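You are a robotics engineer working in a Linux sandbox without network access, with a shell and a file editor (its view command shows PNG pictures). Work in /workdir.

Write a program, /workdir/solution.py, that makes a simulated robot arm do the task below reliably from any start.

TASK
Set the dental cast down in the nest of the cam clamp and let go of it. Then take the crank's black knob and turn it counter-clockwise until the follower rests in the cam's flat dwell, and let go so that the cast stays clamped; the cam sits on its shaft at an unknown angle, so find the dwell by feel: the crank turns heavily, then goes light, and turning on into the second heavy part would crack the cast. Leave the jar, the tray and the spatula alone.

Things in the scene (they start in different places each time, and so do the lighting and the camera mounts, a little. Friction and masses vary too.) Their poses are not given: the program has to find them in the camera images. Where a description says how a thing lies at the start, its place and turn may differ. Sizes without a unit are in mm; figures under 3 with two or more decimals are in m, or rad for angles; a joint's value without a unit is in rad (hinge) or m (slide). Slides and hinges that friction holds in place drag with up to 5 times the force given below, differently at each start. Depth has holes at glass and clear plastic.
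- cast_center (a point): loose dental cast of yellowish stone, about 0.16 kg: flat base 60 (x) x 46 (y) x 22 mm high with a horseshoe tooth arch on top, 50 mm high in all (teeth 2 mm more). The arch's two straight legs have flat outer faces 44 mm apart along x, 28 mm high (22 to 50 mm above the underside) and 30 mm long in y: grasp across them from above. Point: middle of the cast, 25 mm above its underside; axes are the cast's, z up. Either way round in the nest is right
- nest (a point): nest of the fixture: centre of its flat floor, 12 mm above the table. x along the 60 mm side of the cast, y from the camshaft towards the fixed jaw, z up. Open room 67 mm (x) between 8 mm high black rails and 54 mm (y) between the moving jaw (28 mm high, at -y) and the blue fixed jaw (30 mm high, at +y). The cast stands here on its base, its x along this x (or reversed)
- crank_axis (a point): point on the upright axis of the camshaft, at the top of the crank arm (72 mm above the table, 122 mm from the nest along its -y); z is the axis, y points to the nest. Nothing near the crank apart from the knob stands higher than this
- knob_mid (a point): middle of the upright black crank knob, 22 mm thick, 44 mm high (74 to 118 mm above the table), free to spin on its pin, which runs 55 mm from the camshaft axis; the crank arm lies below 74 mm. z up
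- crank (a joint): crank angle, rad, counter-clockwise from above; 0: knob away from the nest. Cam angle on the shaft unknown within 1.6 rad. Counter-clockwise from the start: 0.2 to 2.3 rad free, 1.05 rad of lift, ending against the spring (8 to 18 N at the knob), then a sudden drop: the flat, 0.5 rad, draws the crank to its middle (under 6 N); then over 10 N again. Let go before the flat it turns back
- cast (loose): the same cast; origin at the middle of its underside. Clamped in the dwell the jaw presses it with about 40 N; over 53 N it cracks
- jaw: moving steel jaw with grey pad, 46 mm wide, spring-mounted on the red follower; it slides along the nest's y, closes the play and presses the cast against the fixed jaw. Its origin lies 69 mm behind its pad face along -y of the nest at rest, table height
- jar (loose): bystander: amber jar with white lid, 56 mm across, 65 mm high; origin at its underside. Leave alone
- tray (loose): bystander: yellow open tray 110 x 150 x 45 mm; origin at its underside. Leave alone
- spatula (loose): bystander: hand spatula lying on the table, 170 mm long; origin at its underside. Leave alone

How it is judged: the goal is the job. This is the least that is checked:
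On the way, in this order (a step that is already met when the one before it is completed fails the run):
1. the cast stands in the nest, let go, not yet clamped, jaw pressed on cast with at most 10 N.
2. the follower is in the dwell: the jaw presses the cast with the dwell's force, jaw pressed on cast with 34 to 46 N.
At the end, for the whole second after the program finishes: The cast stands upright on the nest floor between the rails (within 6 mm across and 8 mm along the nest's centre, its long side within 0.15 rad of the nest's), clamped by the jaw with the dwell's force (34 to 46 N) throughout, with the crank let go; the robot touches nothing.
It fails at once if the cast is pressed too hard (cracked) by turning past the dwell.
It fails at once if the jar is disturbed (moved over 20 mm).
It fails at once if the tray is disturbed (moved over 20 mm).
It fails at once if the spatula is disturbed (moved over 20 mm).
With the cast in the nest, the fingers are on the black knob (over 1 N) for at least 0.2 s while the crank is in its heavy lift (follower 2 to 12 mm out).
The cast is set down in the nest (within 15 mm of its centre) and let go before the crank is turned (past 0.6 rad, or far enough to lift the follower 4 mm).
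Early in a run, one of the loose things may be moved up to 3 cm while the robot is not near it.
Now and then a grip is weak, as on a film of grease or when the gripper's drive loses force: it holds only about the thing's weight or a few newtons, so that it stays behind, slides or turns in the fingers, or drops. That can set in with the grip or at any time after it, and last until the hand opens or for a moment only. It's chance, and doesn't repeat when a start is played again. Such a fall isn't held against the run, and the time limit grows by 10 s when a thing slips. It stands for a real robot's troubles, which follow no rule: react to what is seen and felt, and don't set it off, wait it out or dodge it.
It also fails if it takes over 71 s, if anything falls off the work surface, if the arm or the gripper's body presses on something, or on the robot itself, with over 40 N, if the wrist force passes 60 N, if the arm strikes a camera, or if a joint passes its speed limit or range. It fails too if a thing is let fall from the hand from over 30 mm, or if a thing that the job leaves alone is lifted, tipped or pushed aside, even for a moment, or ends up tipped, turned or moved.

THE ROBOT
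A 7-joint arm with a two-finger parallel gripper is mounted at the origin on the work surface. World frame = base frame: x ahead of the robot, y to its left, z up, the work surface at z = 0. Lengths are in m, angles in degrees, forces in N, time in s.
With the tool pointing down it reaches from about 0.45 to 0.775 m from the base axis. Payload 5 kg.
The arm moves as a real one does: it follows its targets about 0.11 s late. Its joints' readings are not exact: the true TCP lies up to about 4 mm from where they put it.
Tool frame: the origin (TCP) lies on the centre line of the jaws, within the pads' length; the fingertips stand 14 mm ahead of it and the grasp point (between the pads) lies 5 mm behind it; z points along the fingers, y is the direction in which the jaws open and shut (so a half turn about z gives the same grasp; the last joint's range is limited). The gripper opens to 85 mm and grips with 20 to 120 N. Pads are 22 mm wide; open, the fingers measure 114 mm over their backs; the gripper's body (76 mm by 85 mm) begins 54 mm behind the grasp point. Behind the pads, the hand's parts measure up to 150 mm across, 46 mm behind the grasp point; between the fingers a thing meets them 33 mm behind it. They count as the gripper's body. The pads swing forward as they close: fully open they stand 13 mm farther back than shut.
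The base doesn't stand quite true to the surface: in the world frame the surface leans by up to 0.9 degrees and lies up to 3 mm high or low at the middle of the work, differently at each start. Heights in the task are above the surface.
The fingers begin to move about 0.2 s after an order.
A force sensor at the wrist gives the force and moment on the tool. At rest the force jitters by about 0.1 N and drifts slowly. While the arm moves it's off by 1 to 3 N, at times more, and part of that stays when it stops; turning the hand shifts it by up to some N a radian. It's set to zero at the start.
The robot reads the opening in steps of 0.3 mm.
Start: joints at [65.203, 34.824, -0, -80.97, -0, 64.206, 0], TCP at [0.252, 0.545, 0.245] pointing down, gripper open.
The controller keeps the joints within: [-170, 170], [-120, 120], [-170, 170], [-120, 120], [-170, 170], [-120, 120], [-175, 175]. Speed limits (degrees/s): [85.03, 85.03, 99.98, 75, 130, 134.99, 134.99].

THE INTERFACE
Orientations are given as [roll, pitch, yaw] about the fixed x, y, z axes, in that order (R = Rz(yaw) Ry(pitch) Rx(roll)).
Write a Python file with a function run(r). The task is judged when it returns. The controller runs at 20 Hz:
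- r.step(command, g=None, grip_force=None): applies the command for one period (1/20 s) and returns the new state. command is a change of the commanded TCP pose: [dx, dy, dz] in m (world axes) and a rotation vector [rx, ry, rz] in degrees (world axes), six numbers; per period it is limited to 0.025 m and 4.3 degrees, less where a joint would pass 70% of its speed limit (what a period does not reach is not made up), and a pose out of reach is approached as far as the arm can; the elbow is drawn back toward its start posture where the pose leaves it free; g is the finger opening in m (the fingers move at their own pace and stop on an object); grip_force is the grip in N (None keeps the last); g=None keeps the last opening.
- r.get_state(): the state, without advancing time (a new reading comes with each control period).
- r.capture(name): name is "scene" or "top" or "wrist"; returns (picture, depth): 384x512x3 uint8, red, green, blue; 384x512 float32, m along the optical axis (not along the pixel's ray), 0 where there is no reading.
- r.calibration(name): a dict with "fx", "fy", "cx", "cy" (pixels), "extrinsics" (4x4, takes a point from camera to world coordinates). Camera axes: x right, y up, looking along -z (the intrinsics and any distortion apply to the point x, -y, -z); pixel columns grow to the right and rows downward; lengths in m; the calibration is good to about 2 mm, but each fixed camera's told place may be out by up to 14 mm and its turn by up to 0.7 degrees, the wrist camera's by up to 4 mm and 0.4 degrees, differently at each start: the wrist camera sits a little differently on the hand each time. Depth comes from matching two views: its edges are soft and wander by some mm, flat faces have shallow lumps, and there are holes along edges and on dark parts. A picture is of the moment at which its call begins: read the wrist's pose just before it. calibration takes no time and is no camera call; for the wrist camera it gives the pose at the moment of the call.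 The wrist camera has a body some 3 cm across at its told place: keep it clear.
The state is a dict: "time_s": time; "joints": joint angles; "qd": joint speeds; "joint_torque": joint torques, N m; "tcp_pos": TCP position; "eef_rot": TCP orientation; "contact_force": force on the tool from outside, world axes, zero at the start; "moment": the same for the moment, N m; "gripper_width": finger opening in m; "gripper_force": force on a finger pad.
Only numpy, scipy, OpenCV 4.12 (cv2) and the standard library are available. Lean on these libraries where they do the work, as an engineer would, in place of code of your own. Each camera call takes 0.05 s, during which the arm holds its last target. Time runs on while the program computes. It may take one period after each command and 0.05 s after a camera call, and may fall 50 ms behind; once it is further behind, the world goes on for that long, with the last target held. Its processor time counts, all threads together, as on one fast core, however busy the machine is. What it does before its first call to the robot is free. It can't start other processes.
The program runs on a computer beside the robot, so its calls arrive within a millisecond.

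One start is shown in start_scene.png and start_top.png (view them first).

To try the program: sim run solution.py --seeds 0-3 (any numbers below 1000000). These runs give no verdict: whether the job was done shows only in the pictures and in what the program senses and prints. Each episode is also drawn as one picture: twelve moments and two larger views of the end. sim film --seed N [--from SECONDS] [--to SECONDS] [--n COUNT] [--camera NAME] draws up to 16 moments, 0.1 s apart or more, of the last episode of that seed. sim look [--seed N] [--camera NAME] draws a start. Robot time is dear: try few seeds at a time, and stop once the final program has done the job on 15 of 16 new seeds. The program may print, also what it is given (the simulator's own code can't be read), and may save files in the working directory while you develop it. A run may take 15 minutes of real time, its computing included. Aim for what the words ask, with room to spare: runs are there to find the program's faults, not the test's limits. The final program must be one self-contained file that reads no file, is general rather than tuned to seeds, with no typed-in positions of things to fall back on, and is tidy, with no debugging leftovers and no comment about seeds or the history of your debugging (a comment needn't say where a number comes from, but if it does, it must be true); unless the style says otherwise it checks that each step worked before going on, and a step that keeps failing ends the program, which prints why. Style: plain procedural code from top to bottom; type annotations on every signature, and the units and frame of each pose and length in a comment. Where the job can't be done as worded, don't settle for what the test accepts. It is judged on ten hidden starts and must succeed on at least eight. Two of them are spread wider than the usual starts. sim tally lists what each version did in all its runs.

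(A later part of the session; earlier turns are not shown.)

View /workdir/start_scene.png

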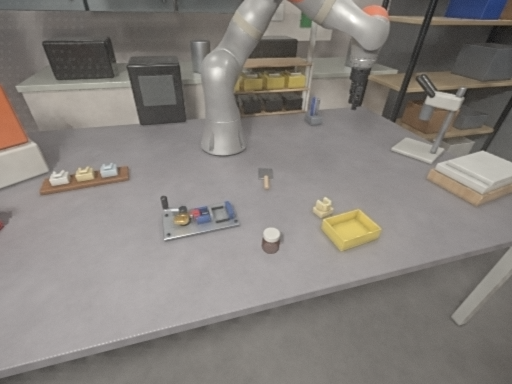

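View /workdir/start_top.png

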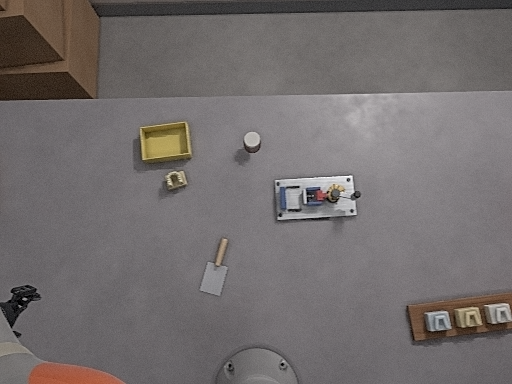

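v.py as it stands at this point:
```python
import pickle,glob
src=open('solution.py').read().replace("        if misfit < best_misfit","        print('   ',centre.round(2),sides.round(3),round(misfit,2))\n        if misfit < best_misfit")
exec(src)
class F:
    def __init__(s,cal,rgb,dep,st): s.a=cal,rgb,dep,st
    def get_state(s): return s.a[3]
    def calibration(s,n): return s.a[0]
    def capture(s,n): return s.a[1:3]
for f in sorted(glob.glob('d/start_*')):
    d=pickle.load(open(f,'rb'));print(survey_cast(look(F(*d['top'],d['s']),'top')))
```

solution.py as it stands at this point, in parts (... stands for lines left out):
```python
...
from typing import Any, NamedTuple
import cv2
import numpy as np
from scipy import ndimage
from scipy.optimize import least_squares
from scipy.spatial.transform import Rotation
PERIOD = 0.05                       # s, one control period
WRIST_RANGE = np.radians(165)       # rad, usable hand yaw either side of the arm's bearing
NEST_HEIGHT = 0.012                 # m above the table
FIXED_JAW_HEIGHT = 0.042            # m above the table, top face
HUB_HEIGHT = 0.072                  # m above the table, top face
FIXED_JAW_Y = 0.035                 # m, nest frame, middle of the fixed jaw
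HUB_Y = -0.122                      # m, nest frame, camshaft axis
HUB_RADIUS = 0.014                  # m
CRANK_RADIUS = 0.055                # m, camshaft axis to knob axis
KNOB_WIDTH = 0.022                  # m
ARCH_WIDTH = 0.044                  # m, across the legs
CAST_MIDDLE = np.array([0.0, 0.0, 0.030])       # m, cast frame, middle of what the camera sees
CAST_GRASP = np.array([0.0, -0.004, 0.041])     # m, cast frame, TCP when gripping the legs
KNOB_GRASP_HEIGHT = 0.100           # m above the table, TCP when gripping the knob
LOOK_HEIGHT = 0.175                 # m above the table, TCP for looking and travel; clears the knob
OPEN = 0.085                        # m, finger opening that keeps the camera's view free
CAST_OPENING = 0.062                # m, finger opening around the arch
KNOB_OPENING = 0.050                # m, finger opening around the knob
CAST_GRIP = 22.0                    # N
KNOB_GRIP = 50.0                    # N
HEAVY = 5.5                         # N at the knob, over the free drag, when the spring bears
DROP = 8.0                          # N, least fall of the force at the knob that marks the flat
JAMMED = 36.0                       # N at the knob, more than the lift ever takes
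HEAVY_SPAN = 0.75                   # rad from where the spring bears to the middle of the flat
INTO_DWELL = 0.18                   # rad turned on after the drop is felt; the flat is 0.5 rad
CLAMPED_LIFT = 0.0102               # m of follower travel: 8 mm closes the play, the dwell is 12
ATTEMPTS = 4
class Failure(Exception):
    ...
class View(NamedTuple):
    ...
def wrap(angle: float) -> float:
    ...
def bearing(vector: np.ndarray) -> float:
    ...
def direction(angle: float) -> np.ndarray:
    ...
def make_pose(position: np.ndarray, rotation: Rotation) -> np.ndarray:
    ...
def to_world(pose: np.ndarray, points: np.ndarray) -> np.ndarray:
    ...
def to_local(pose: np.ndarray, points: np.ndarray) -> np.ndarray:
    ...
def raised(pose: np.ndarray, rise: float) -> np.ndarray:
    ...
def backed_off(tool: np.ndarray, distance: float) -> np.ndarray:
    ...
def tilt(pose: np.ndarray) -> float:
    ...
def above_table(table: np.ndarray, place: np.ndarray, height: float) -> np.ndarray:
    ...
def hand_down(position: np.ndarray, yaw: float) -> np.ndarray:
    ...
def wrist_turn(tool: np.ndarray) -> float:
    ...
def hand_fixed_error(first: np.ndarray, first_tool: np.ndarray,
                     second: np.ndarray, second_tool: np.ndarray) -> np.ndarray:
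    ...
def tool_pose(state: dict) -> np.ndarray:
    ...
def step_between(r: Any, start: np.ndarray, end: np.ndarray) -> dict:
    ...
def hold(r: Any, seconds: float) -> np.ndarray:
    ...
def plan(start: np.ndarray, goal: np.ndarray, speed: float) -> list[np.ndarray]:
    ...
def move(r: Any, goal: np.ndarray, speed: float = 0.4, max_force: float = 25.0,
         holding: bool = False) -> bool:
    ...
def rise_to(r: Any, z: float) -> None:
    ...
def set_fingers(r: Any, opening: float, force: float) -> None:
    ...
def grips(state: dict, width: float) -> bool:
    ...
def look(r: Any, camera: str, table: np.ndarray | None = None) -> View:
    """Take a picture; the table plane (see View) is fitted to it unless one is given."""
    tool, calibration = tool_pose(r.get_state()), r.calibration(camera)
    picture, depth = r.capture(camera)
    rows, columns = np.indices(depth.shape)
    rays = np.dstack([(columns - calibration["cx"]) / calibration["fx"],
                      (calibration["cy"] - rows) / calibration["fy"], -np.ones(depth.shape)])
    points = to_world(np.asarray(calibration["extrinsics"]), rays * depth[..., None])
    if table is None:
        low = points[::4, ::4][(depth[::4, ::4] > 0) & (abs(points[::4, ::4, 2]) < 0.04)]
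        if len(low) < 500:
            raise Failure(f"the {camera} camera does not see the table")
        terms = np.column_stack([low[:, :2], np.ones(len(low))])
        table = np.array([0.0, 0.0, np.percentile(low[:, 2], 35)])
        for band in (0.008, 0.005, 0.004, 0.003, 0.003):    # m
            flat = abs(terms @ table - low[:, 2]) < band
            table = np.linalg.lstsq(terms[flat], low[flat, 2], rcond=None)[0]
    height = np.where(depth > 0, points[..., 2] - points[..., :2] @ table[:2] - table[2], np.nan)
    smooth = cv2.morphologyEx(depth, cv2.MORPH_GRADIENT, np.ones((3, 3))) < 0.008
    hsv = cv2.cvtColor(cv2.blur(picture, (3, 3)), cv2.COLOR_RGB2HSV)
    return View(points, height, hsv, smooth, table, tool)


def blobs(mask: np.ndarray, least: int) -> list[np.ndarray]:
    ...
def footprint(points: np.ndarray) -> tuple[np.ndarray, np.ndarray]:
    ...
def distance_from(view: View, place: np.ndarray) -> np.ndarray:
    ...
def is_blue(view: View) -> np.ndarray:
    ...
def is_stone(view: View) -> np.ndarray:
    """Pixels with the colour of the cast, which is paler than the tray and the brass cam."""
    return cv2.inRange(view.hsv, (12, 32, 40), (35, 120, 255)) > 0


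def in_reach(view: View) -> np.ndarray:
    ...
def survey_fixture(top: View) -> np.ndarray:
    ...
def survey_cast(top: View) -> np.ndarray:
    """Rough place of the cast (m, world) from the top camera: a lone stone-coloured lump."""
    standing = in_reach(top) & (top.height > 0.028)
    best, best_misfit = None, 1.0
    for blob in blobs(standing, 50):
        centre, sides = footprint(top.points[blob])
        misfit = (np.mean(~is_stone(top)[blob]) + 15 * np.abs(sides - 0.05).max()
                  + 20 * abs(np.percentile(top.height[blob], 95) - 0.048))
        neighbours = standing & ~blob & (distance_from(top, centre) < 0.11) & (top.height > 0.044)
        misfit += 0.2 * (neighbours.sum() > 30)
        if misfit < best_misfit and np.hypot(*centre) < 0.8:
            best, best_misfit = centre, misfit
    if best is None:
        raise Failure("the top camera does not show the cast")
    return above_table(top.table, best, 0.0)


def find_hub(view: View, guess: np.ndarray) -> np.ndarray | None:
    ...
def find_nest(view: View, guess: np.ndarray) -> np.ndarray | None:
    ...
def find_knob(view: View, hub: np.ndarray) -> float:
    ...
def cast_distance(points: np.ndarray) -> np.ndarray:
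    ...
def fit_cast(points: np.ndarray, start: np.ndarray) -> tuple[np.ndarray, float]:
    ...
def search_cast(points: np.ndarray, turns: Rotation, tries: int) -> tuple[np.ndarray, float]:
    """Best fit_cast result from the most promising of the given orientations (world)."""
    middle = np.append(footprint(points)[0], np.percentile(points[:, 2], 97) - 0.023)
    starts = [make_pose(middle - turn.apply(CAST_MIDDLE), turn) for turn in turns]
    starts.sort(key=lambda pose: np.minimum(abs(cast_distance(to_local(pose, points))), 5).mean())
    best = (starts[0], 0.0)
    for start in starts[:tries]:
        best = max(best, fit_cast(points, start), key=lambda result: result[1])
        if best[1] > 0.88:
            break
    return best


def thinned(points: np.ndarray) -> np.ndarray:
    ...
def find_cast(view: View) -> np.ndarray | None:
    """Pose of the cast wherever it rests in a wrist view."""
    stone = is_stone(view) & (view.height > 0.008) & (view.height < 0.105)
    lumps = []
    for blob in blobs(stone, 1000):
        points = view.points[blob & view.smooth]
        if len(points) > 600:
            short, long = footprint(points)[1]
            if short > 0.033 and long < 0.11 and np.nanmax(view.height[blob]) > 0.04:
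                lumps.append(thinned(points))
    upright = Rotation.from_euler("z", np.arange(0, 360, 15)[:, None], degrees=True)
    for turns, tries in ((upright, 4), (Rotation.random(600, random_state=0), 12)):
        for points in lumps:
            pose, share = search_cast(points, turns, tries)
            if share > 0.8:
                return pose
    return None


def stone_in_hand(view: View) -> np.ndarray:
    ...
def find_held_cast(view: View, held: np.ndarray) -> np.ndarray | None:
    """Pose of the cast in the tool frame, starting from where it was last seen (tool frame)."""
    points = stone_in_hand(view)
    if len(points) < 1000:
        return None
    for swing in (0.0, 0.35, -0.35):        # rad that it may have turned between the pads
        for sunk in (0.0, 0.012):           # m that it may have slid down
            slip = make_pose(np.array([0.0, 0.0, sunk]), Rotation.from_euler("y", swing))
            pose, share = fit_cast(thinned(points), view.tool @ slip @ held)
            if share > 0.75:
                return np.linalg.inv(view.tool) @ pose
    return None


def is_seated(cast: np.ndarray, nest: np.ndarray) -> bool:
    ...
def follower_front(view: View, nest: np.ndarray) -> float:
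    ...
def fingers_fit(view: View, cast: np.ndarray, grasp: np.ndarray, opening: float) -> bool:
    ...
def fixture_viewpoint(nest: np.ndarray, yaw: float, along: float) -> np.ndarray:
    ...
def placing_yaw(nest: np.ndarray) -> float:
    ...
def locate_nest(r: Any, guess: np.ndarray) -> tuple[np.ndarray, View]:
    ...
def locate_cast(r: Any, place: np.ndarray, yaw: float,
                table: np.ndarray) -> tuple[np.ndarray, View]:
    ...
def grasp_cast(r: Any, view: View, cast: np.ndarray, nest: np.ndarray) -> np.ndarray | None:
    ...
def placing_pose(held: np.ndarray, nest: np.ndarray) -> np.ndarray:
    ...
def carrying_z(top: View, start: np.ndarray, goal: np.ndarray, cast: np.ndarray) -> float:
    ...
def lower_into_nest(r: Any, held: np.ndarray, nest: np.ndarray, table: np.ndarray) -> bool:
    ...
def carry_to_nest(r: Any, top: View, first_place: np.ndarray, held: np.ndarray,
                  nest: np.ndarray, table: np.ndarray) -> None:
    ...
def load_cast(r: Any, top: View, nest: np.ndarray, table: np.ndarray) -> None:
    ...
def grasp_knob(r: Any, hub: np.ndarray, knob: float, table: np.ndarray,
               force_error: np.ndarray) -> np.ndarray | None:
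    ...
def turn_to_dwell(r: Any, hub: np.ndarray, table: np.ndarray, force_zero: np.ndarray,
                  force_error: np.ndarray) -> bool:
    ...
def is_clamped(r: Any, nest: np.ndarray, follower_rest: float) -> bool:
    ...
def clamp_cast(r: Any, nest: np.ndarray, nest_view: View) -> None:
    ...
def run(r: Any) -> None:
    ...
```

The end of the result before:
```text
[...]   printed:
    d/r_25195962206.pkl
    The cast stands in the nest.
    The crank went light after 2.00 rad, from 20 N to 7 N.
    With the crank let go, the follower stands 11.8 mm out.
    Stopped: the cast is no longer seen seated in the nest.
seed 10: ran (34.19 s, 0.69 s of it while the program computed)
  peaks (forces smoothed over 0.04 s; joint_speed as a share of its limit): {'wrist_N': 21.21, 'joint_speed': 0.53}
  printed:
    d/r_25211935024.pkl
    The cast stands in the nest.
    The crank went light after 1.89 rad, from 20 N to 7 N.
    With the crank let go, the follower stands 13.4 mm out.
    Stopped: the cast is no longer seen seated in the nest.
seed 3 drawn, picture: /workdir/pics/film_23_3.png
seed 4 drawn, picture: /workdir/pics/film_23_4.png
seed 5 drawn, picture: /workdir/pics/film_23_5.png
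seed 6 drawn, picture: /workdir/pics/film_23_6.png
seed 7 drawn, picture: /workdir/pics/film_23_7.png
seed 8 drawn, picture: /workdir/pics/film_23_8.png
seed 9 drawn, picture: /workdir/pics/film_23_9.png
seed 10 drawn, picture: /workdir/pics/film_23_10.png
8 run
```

```bash
cd /workdir; cat > ft.py <<'E'
import pickle,glob,time,sys
from solution import *
np.set_printoptions(precision=1,suppress=True,linewidth=200)
class F:
    def __init__(s,cal,rgb,dep,st): s.a=cal,rgb,dep,st
    def get_state(s): return s.a[3]
    def calibration(s,n): return s.a[0]
    def capture(s,n): return s.a[1:3]
E
cat > v.py <<'E'
from ft import *
ims=[]
for f in sorted(glob.glob('d/r_25*')):
    log,sh=pickle.load(open(f,'rb'));g=survey_fixture(look(F(*sh[0]),'top'));v=look(F(*sh[-1]),'wrist');n=find_nest(v,g);c=find_cast(v)
    st=is_stone(v)&(v.height>.008)&(v.height<.105)
    print(f,[(b.sum(),(b&v.smooth).sum(),footprint(v.points[b&v.smooth])[1]*1e3) for b in blobs(st,1000)])
    if c is not None:
        l=np.linalg.inv(n)@c;print('  ',(to_world(l,CAST_MIDDLE)-CAST_MIDDLE)*1e3,Rotation.from_matrix(l[:3,:3]).as_euler('xyz',degrees=True),fit_cast(thinned(v.points[blobs(st,1000)[0]&v.smooth]),c)[1])
    im=sh[-1][1].copy();m=im.copy();m[st]=(255,0,255);m[st&v.smooth]=(0,255,0)
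    ims.append(cv2.resize(np.vstack([im[:180,190:370],m[:180,190:370]]),None,fx=1.4,fy=1.4))
cv2.imwrite('a.png',np.hstack(ims)[...,::-1])
E
python3 v.py
```

View /workdir/a.png

```text
d/r_25108573818.pkl [(np.int64(6428), np.int64(4598), array([51.7, 69.6]))]
   [0.6 2.4 0.1] [-0.9 -1.3  1. ] 0.8006088280060882
d/r_25109013868.pkl [(np.int64(6612), np.int64(4686), array([49.5, 71. ]))]
d/r_25109973138.pkl [(np.int64(6511), np.int64(4675), array([49.8, 70.8])), (np.int64(1171), np.int64(648), array([37.3, 49.5]))]
   [-2.2  5.5 -0.1] [-2.3  0.3  0.2] 0.8053892215568862
d/r_25110607869.pkl [(np.int64(6784), np.int64(4998), array([48.8, 75.3]))]
d/r_25188906891.pkl [(np.int64(6513), np.int64(4643), array([49.5, 69.1]))]
d/r_25194810873.pkl [(np.int64(6379), np.int64(4530), array([47.3, 70. ]))]
   [-1.1  2.6 -0.2] [-0.2  1.   0.1] 0.8194444444444444
d/r_25195962206.pkl [(np.int64(7500), np.int64(5592), array([55.2, 79.8])), (np.int64(1523), np.int64(734), array([45.1, 57.1]))]
d/r_25211935024.pkl [(np.int64(6528), np.int64(4698), array([49.4, 73.3])), (np.int64(1105), np.int64(432), array([46.2, 56.3]))]
```

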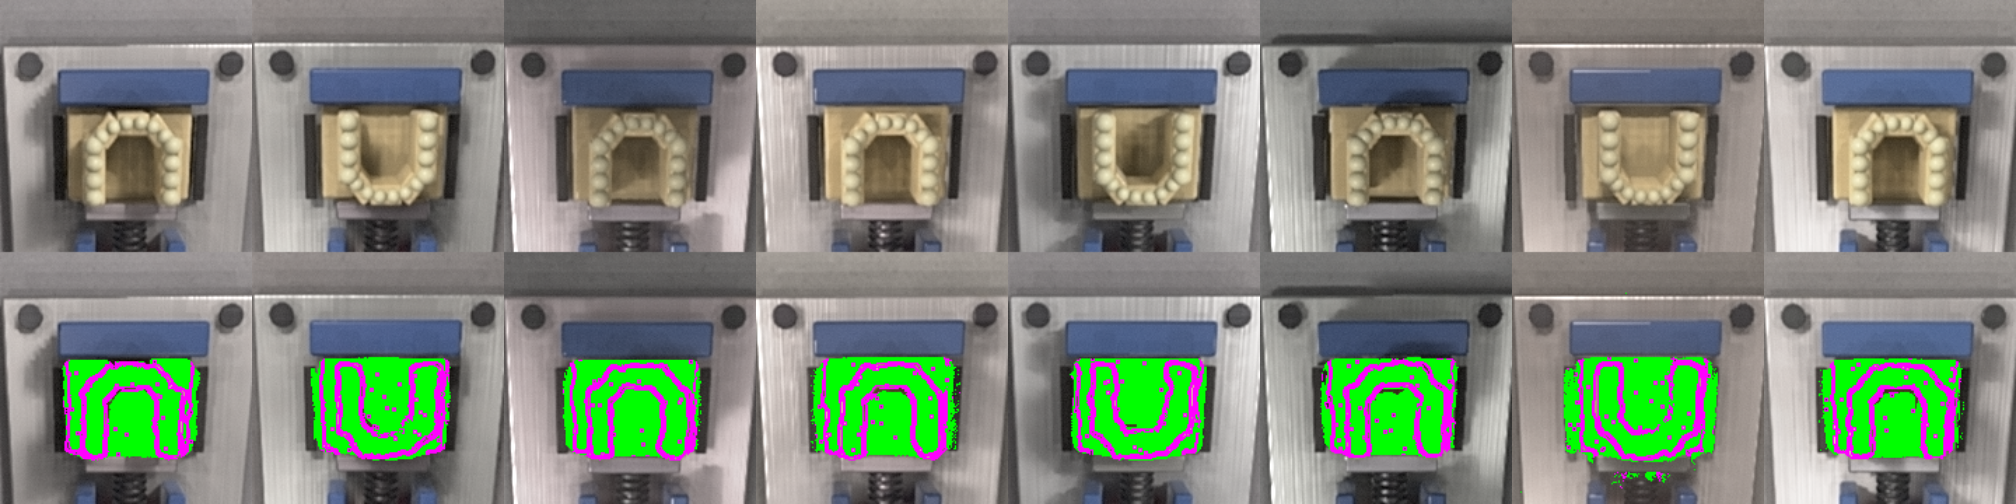

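```bash
cd /workdir; cat > v.py <<'E'
from ft import *
import solution as S
V=[]
for f in sorted(glob.glob('d/r_25*')):
    log,sh=pickle.load(open(f,'rb'));g=survey_fixture(look(F(*sh[0]),'top'));n=find_nest(look(F(*sh[1]),'wrist'),g)
    V.append((n,[look(F(*sh[k]),'wrist') for k in (2,-3,-1)],[sh[k][2] for k in (2,-3,-1)]))
up=Rotation.from_euler("z", np.arange(0, 360, 15)[:, None], degrees=True)
for smin,gr,er in((32,.008,0),(42,.008,1),(42,.014,1),(42,.03,1)):
  print(smin,gr,er)
  for n,vs,ds in V:
    o=''
    for v,d in zip(vs,ds):
        st=(cv2.inRange(v.hsv,(12,smin,40),(35,120,255))>0)
        if er: st=ndimage.binary_erosion(ndimage.binary_closing(st),iterations=er)
        st&=(v.height>.016)&(v.height<.105);sm=cv2.morphologyEx(d,cv2.MORPH_GRADIENT,np.ones((3,3)))<gr
        b=min(blobs(st,1500),key=lambda b:np.linalg.norm(v.points[b].mean(0)[:2]-v.tool[:2,3]));p=thinned(v.points[b&sm])
        c,sh=search_cast(p,up,4);l=np.linalg.inv(n)@c
        wrong=max(fit_cast(p,c@make_pose(np.zeros(3),Rotation.from_euler('z',a)))[1] for a in(1.57,3.14,-1.57))
        o+=' | %s %.1f %.0f %.2f (%.2f)'%((to_world(l,CAST_MIDDLE)-CAST_MIDDLE)*1e3,np.degrees(tilt(l)),np.degrees(bearing(l[:3,0])),sh,wrong)
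    print(o)
E
python3 v.py
```

```text
32 0.008 0
 | [-46.3 297.8 -11.8] 0.7 -65 0.89 (0.71) | [ 0.2 -0.4  0.2] 1.1 -1 0.82 (0.63) | [ 1.   2.6 -0.2] 1.3 0 0.79 (0.66)
 | [-143.7  416.5   -6.6] 1.6 161 0.89 (0.62) | [ 0.9 -0.4 -0. ] 2.1 -179 0.88 (0.62) | [ 1.7  3.1 -0.3] 2.2 -177 0.82 (0.65)
 | [-57.8 339.4 -12.7] 1.8 -54 0.92 (0.73) | [ 2.1 -0.3  0.4] 1.5 -2 0.85 (0.62) | [ 0.9  5.2 -0.4] 2.0 -7 0.82 (0.67)
 | [ 39.5 226.1 -11.6] 1.4 -71 0.93 (0.72) | [ 0.1 -0.3 -0.4] 1.2 -0 0.88 (0.67) | [-1.3  5.3 -0.1] 1.0 11 0.76 (0.61)
 | [-146.8  334.3   -8.1] 1.5 90 0.92 (0.75) | [ 0.9 -1.   0.2] 1.9 -180 0.86 (0.58) | [ 1.2  4.  -0.3] 2.2 -180 0.83 (0.65)
 | [ 56.4 282.6 -12.3] 0.8 -33 0.90 (0.70) | [ 1.2 -0.6 -0.1] 0.6 -1 0.86 (0.64) | [ 2.2  2.9 -0.2] 0.2 1 0.83 (0.69)
 | [219.3 356.8 -15.3] 1.3 176 0.92 (0.61) | [ 0.8  1.  -0.6] 1.5 -179 0.87 (0.62) | [ 1.5  4.  -0.3] 0.7 -177 0.76 (0.58)
 | [-223.2  303.3   -9. ] 1.4 -17 0.92 (0.66) | [-1.  -0.8 -0. ] 1.1 -1 0.82 (0.62) | [ 0.4  5.7 -0.4] 1.4 5 0.79 (0.65)
42 0.008 1
 | [-45.9 297.9 -11.7] 0.9 -66 0.90 (0.71) | [ 0.1 -0.4  0.2] 1.2 -2 0.86 (0.66) | [ 0.7  2.4 -0.2] 1.2 -3 0.83 (0.68)
 | [-144.1  416.6   -6.7] 1.7 161 0.90 (0.62) | [ 0.4 -0.6 -0. ] 2.0 180 0.94 (0.66) | [-0.3  2.4 -0.2] 1.6 -176 0.88 (0.65)
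 | [-57.8 339.4 -12.7] 1.8 -54 0.92 (0.73) | [ 0.5 -0.2  0.3] 1.4 4 0.88 (0.69) | [ 0.2  2.2 -0.4] 1.1 -3 0.87 (0.70)
 | [ 39.4 226.  -11.5] 1.8 -71 0.93 (0.73) | [ 0.1 -0.6 -0.3] 1.2 -0 0.90 (0.69) | [-1.1  2.2 -0.1] 0.6 1 0.86 (0.72)
 | [-146.8  334.3   -8.1] 1.4 90 0.92 (0.75) | [ 0.7 -1.   0.2] 2.1 -180 0.90 (0.63) | [ 1.4  4.1 -0.2] 1.8 -179 0.85 (0.68)
 | [ 56.4 282.6 -12.3] 0.8 -33 0.90 (0.70) | [ 0.7 -0.6 -0.1] 0.4 1 0.88 (0.65) | [ 0.7  2.7 -0.3] 0.1 -1 0.85 (0.68)
 | [219.3 356.8 -15.3] 1.3 176 0.92 (0.61) | [ 0.8  0.9 -0.7] 1.4 -179 0.90 (0.69) | [ 0.7  3.3 -0.4] 0.8 -179 0.84 (0.64)
 | [-223.1  303.3   -8.9] 1.1 -17 0.92 (0.67) | [ 0.9 -0.6 -0. ] 1.0 -2 0.90 (0.66) | [ 1.3  2.5 -0.3] 1.1 -2 0.86 (0.70)
42 0.014 1
 | [-46.6 297.7 -11.9] 0.7 -64 0.92 (0.69) | [-0.8 -0.5  0.2] 1.0 2 0.83 (0.60) | [-1.2  2.5 -0.3] 1.2 0 0.80 (0.66)
 | [-143.8  416.5   -6.6] 1.9 162 0.89 (0.58) | [ 0.3 -0.6 -0.1] 1.9 180 0.92 (0.63) | [ 0.1  2.8 -0.3] 2.0 -180 0.85 (0.61)
 | [-57.5 339.5 -12.7] 2.1 -55 0.90 (0.69) | [ 0.6 -0.3  0.3] 1.4 -2 0.84 (0.68) | [-0.9  2.5 -0.3] 1.2 2 0.84 (0.66)
 | [ 38.8 225.8 -11.5] 1.1 -71 0.90 (0.68) | [ 0.1 -0.2 -0.5] 1.4 -1 0.85 (0.64) | [-0.6  3.7 -0.1] 0.9 1 0.83 (0.64)
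 | [-147.1  334.3   -8. ] 1.3 90 0.90 (0.72) | [ 0.5 -1.   0.2] 1.7 -180 0.90 (0.58) | [ 0.2  3.9 -0.4] 2.1 -180 0.83 (0.60)
 | [ 56.5 282.8 -12.3] 0.7 -33 0.90 (0.65) | [ 0.6 -0.4 -0.1] 0.4 0 0.87 (0.62) | [-0.1  4.  -0.3] 0.1 2 0.83 (0.67)
 | [219.1 356.8 -15.4] 1.5 176 0.90 (0.64) | [ 0.7  1.  -0.8] 1.3 -179 0.88 (0.65) | [-0.1  3.8 -0.5] 1.2 180 0.83 (0.62)
 | [-223.2  303.3   -9. ] 0.9 -17 0.90 (0.63) | [ 0.4 -0.6 -0. ] 1.1 -0 0.84 (0.61) | [ 0.4  3.4 -0.4] 1.2 2 0.81 (0.65)
42 0.03 1
 | [-46.1 297.9 -11.9] 1.2 -65 0.88 (0.66) | [-0.9 -0.5  0.2] 1.2 0 0.84 (0.59) | [-1.4  3.8 -0.3] 1.1 4 0.79 (0.63)
 | [-143.7  416.5   -6.7] 1.9 161 0.88 (0.58) | [ 0.4 -0.7 -0. ] 1.9 -180 0.88 (0.58) | [ 0.2  3.  -0.3] 1.9 -180 0.84 (0.62)
 | [-57.7 339.5 -12.7] 1.9 -54 0.88 (0.64) | [ 0.6 -0.3  0.3] 1.1 -1 0.85 (0.61) | [-0.2  3.6 -0.5] 1.4 -0 0.84 (0.65)
 | [ 39.  225.8 -11.5] 1.2 -72 0.91 (0.69) | [ 0.2 -0.2 -0.3] 1.4 -0 0.85 (0.62) | [-0.7  3.3 -0. ] 0.7 4 0.83 (0.63)
 | [-147.   334.3   -8.1] 1.7 89 0.88 (0.66) | [ 0.3 -1.1  0.1] 1.7 -180 0.86 (0.57) | [-0.3  3.9 -0.4] 1.9 179 0.82 (0.60)
 | [ 56.5 282.7 -12.2] 0.9 -33 0.88 (0.63) | [ 0.6 -0.6 -0. ] 0.7 0 0.85 (0.61) | [ 0.4  4.2 -0.3] 0.7 0 0.82 (0.65)
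 | [219.1 356.8 -15.2] 1.0 176 0.90 (0.64) | [ 0.8  0.8 -0.7] 1.3 -179 0.87 (0.62) | [ 0.4  3.5 -0.3] 1.2 -178 0.81 (0.59)
 | [-223.2  303.3   -9. ] 0.8 -16 0.88 (0.62) | [ 0.3 -0.6 -0. ] 0.8 -2 0.88 (0.64) | [ 0.2  3.9 -0.4] 1.6 -1 0.81 (0.63)
```

```bash
cd /workdir; python3 - <<'E'
s=open('solution.py').read()
def rep(a,b):
    global s
    assert s.count(a)==1,a
    s=s.replace(a,b)
rep("np.ones((3, 3))) < 0.008","np.ones((3, 3))) < 0.014     # m")
rep("(12, 32, 40)","(12, 42, 40)")
rep('''    stone = is_stone(view) & (view.height > 0.008) & (view.height < 0.105)
''','''    stone = ndimage.binary_erosion(ndimage.binary_closing(is_stone(view)))
    stone &= (view.height > 0.016) & (view.height < 0.105)
''')
rep("best[1] > 0.88","best[1] > 0.81")
rep("((upright, 4),","((upright, 8),")
rep("share > 0.8:","share > 0.76:")
rep("share > 0.75:","share > 0.76:")
rep("standing = in_reach(top) & (top.height > 0.028)","standing = in_reach(top) & (top.height > 0.028) & (top.hsv[..., 1] < 95)    # not the tray")
rep("None, 1.0\n","None, 0.7\n")
open('solution.py','w').write(s)
E
cat > v.py <<'E'
import pickle,glob
src=open('solution.py').read().replace("        if misfit < best_misfit","        if misfit<1: print('  ',centre.round(2),round(misfit,2),end='')\n        if misfit < best_misfit")
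from ft import *
exec(src)
for f in sorted(glob.glob('d/start_*')):
    d=pickle.load(open(f,'rb'));survey_cast(look(F(*d['top'],d['s']),'top'));print()
for f in sorted(glob.glob('d/r_25*')):
    log,sh=pickle.load(open(f,'rb'));survey_cast(look(F(*sh[0]),'top'))
    print([fit_cast(thinned(stone_in_hand(v)),find_cast(look(F(*sh[2]),'wrist')).__rmatmul__(v.tool@np.linalg.inv(tool_pose([s for c,g,s in log if s['gripper_force']>15][0]))))[1].__round__(2) for v in [look(F(*sh[k]),'wrist',np.zeros(3)) for k in (3,4,5)]],max(s['contact_force'][2] for c,g,s in log if s['time_s']<18).round(1))
E
python3 v.py
cat > inj_tail.py <<'E'

_step = Rec.step
def step(s, c, g=None, f=None):
    st = s.r.get_state(); t = st['time_s']
    if not hasattr(s, 'ph'):
        s.ph = 0; s.k = 0; s.rng = np.random.default_rng(); s.delay = s.rng.uniform(0.5, 4.5); s.kd = s.rng.uniform(0.1, 1.7); s.t0 = None; s.n = 0
    w = st['gripper_width']
    if s.ph == 0 and s.t0 is None and st['gripper_force'] > 15: s.t0 = t
    if s.ph == 0 and s.t0 and t > s.t0 + s.delay: s.ph = 1; s.t0 = t; g = 0.049; print('INJECT drop', round(t, 2), st['tcp_pos'].round(3))
    elif s.ph == 1 and t > s.t0 + 0.3: s.ph = 2; g = 0.0 if g is None else g; s.t0 = None
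    elif s.ph == 2 and abs(w - .021) < .002 and st['gripper_force'] > 40:
        s.n += 1
        if s.n == 1: s.f0 = st['contact_force']
        if s.t0 is None and s.n > 20 and np.linalg.norm(st['moment'][:2]) > 0 and np.linalg.norm(st['contact_force'][:2]) > 17: s.t0 = t
        if s.t0 and t > s.t0 + s.kd: s.ph = 3; g = 0.04; print('INJECT knob', round(t, 2))
    return _step(s, c, g, f)
Rec.step = step
E
cat solution.py rec_tail.py inj_tail.py > inj.py; sim run inj.py --seeds 11-16
```

```text
   [ 0.2 -0.6] 0.65   [0.5 0.3] 0.25
   [ 0.2 -0.6] 0.73   [0.4 0.2] 0.34
   [ 0.2 -0.6] 0.72   [0.5 0.2] 0.31
   [ 0.2 -0.6] 0.64   [0.6 0.3] 0.2
   [ 0.2 -0.6] 0.73   [0.6 0.3] 0.18
   [ 0.2 -0.6] 0.73   [0.5 0.3] 0.23
   [ 0.2 -0.6] 0.73   [0.4 0.2] 0.34[0.9, 0.85, 0.83] 12.5
   [ 0.2 -0.6] 0.73   [0.6 0.3] 0.18[0.94, 0.92, 0.92] 2.4
   [ 0.2 -0.6] 0.73   [0.5 0.3] 0.23[0.9, 0.87, 0.8] 5.2
   [ 0.2 -0.6] 0.79   [0.6 0.2] 0.31[0.89, 0.87, 0.83] 3.0
   [ 0.2 -0.6] 0.73   [0.5 0.3] 0.26[0.94, 0.91, 0.91] 6.6
   [ 0.2 -0.6] 0.78   [0.5 0.2] 0.22[0.92, 0.89, 0.82] 2.7
   [ 0.2 -0.6] 0.75   [0.6 0.3] 0.28[0.9, 0.89, 0.88] 4.0
   [ 0.2 -0.6] 0.66   [0.5 0.2] 0.29[0.9, 0.87, 0.83] 10.4
seed 11: ran (44.08 s, 0.33 s of it while the program computed)
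  peaks (forces smoothed over 0.04 s; joint_speed as a share of its limit): {'wrist_N': 33.02, 'joint_speed': 0.54}
  printed:
    d/r_25376289607.pkl
    INJECT drop 11.98 [ 0.45  -0.061  0.083]
    The cast stands in the nest.
    INJECT knob 26.43
    The knob slipped in the fingers.
    With the crank let go, the follower stands 8.4 mm out.
    The crank went light after 0.54 rad, from 20 N to 5 N.
    With the crank let go, the follower stands 13.2 mm out.
    Done: the cast is clamped in the nest.
seed 12: ran (48.82 s, 0.17 s of it while the program computed)
  peaks (forces smoothed over 0.04 s; joint_speed as a share of its limit): {'wrist_N': 24.22, 'joint_speed': 0.5}
  printed:
    d/r_25376594888.pkl
    INJECT drop 9.42 [0.57  0.129 0.111]
    The cast slipped out of the fingers.
    The cast stands in the nest.
    INJECT knob 33.12
    The knob slipped in the fingers.
    With the crank let go, the follower stands 8.3 mm out.
    The crank went light after 0.50 rad, from 22 N to 9 N.
    With the crank let go, the follower stands 12.7 mm out.
    Done: the cast is clamped in the nest.
seed 13: stopped at 11.53 s: the force at the wrist passed 60 N (11.53 s, 0.24 s of it while the program computed)
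  peaks (forces smoothed over 0.04 s; joint_speed as a share of its limit): {'wrist_N': 63.0, 'joint_speed': 0.42}
  printed:
    d/r_25376220476.pkl
    INJECT drop 10.84 [0.515 0.004 0.092]
seed 14: ran (48.07 s, 0.22 s of it while the program computed)
  peaks (forces smoothed over 0.04 s; joint_speed as a share of its limit): {'wrist_N': 22.96, 'joint_speed': 0.54}
  printed:
    d/r_25376190794.pkl
    INJECT drop 7.22 [0.648 0.127 0.1  ]
    The cast slipped out of the fingers.
    The cast stands in the nest.
    INJECT knob 32.12
    The knob slipped in the fingers.
    With the crank let go, the follower stands 6.8 mm out.
    The crank went light after 0.67 rad, from 21 N to -2 N.
    With the crank let go, the follower stands 13.3 mm out.
    Done: the cast is clamped in the nest.
seed 15: ran (39.76 s, 0.16 s of it while the program computed)
  peaks (forces smoothed over 0.04 s; joint_speed as a share of its limit): {'wrist_N': 21.63, 'joint_speed': 0.5}
  printed:
    d/r_25400580437.pkl
    INJECT drop 11.71 [ 0.516 -0.052  0.064]
    The cast stands in the nest.
    INJECT knob 23.81
    The knob slipped in the fingers.
    With the crank let go, the follower stands 8.2 mm out.
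    The crank went light after 0.54 rad, from 20 N to 5 N.
    With the crank let go, the follower stands 13.2 mm out.
    Done: the cast is clamped in the nest.
seed 16: ran (51.78 s, 0.28 s of it while the program computed)
  peaks (forces smoothed over 0.04 s; joint_speed as a share of its limit): {'wrist_N': 21.78, 'joint_speed': 0.56}
  printed:
    d/r_25454472435.pkl
    INJECT drop 8.56 [0.596 0.108 0.082]
    The cast slipped out of the fingers.
    The cast stands in the nest.
    INJECT knob 33.67
    The knob slipped in the fingers.
    With the crank let go, the follower stands 7.9 mm out.
    The crank went light after 0.53 rad, from 20 N to 7 N.
    With the crank let go, the follower stands 12.6 mm out.
    Done: the cast is clamped in the nest.
seed 11 drawn, picture: /workdir/pics/film_29_11.png
seed 12 drawn, picture: /workdir/pics/film_29_12.png
seed 13 drawn, picture: /workdir/pics/film_29_13.png
seed 14 drawn, picture: /workdir/pics/film_29_14.png
seed 15 drawn, picture: /workdir/pics/film_29_15.png
seed 16 drawn, picture: /workdir/pics/film_29_16.png
6 run
```

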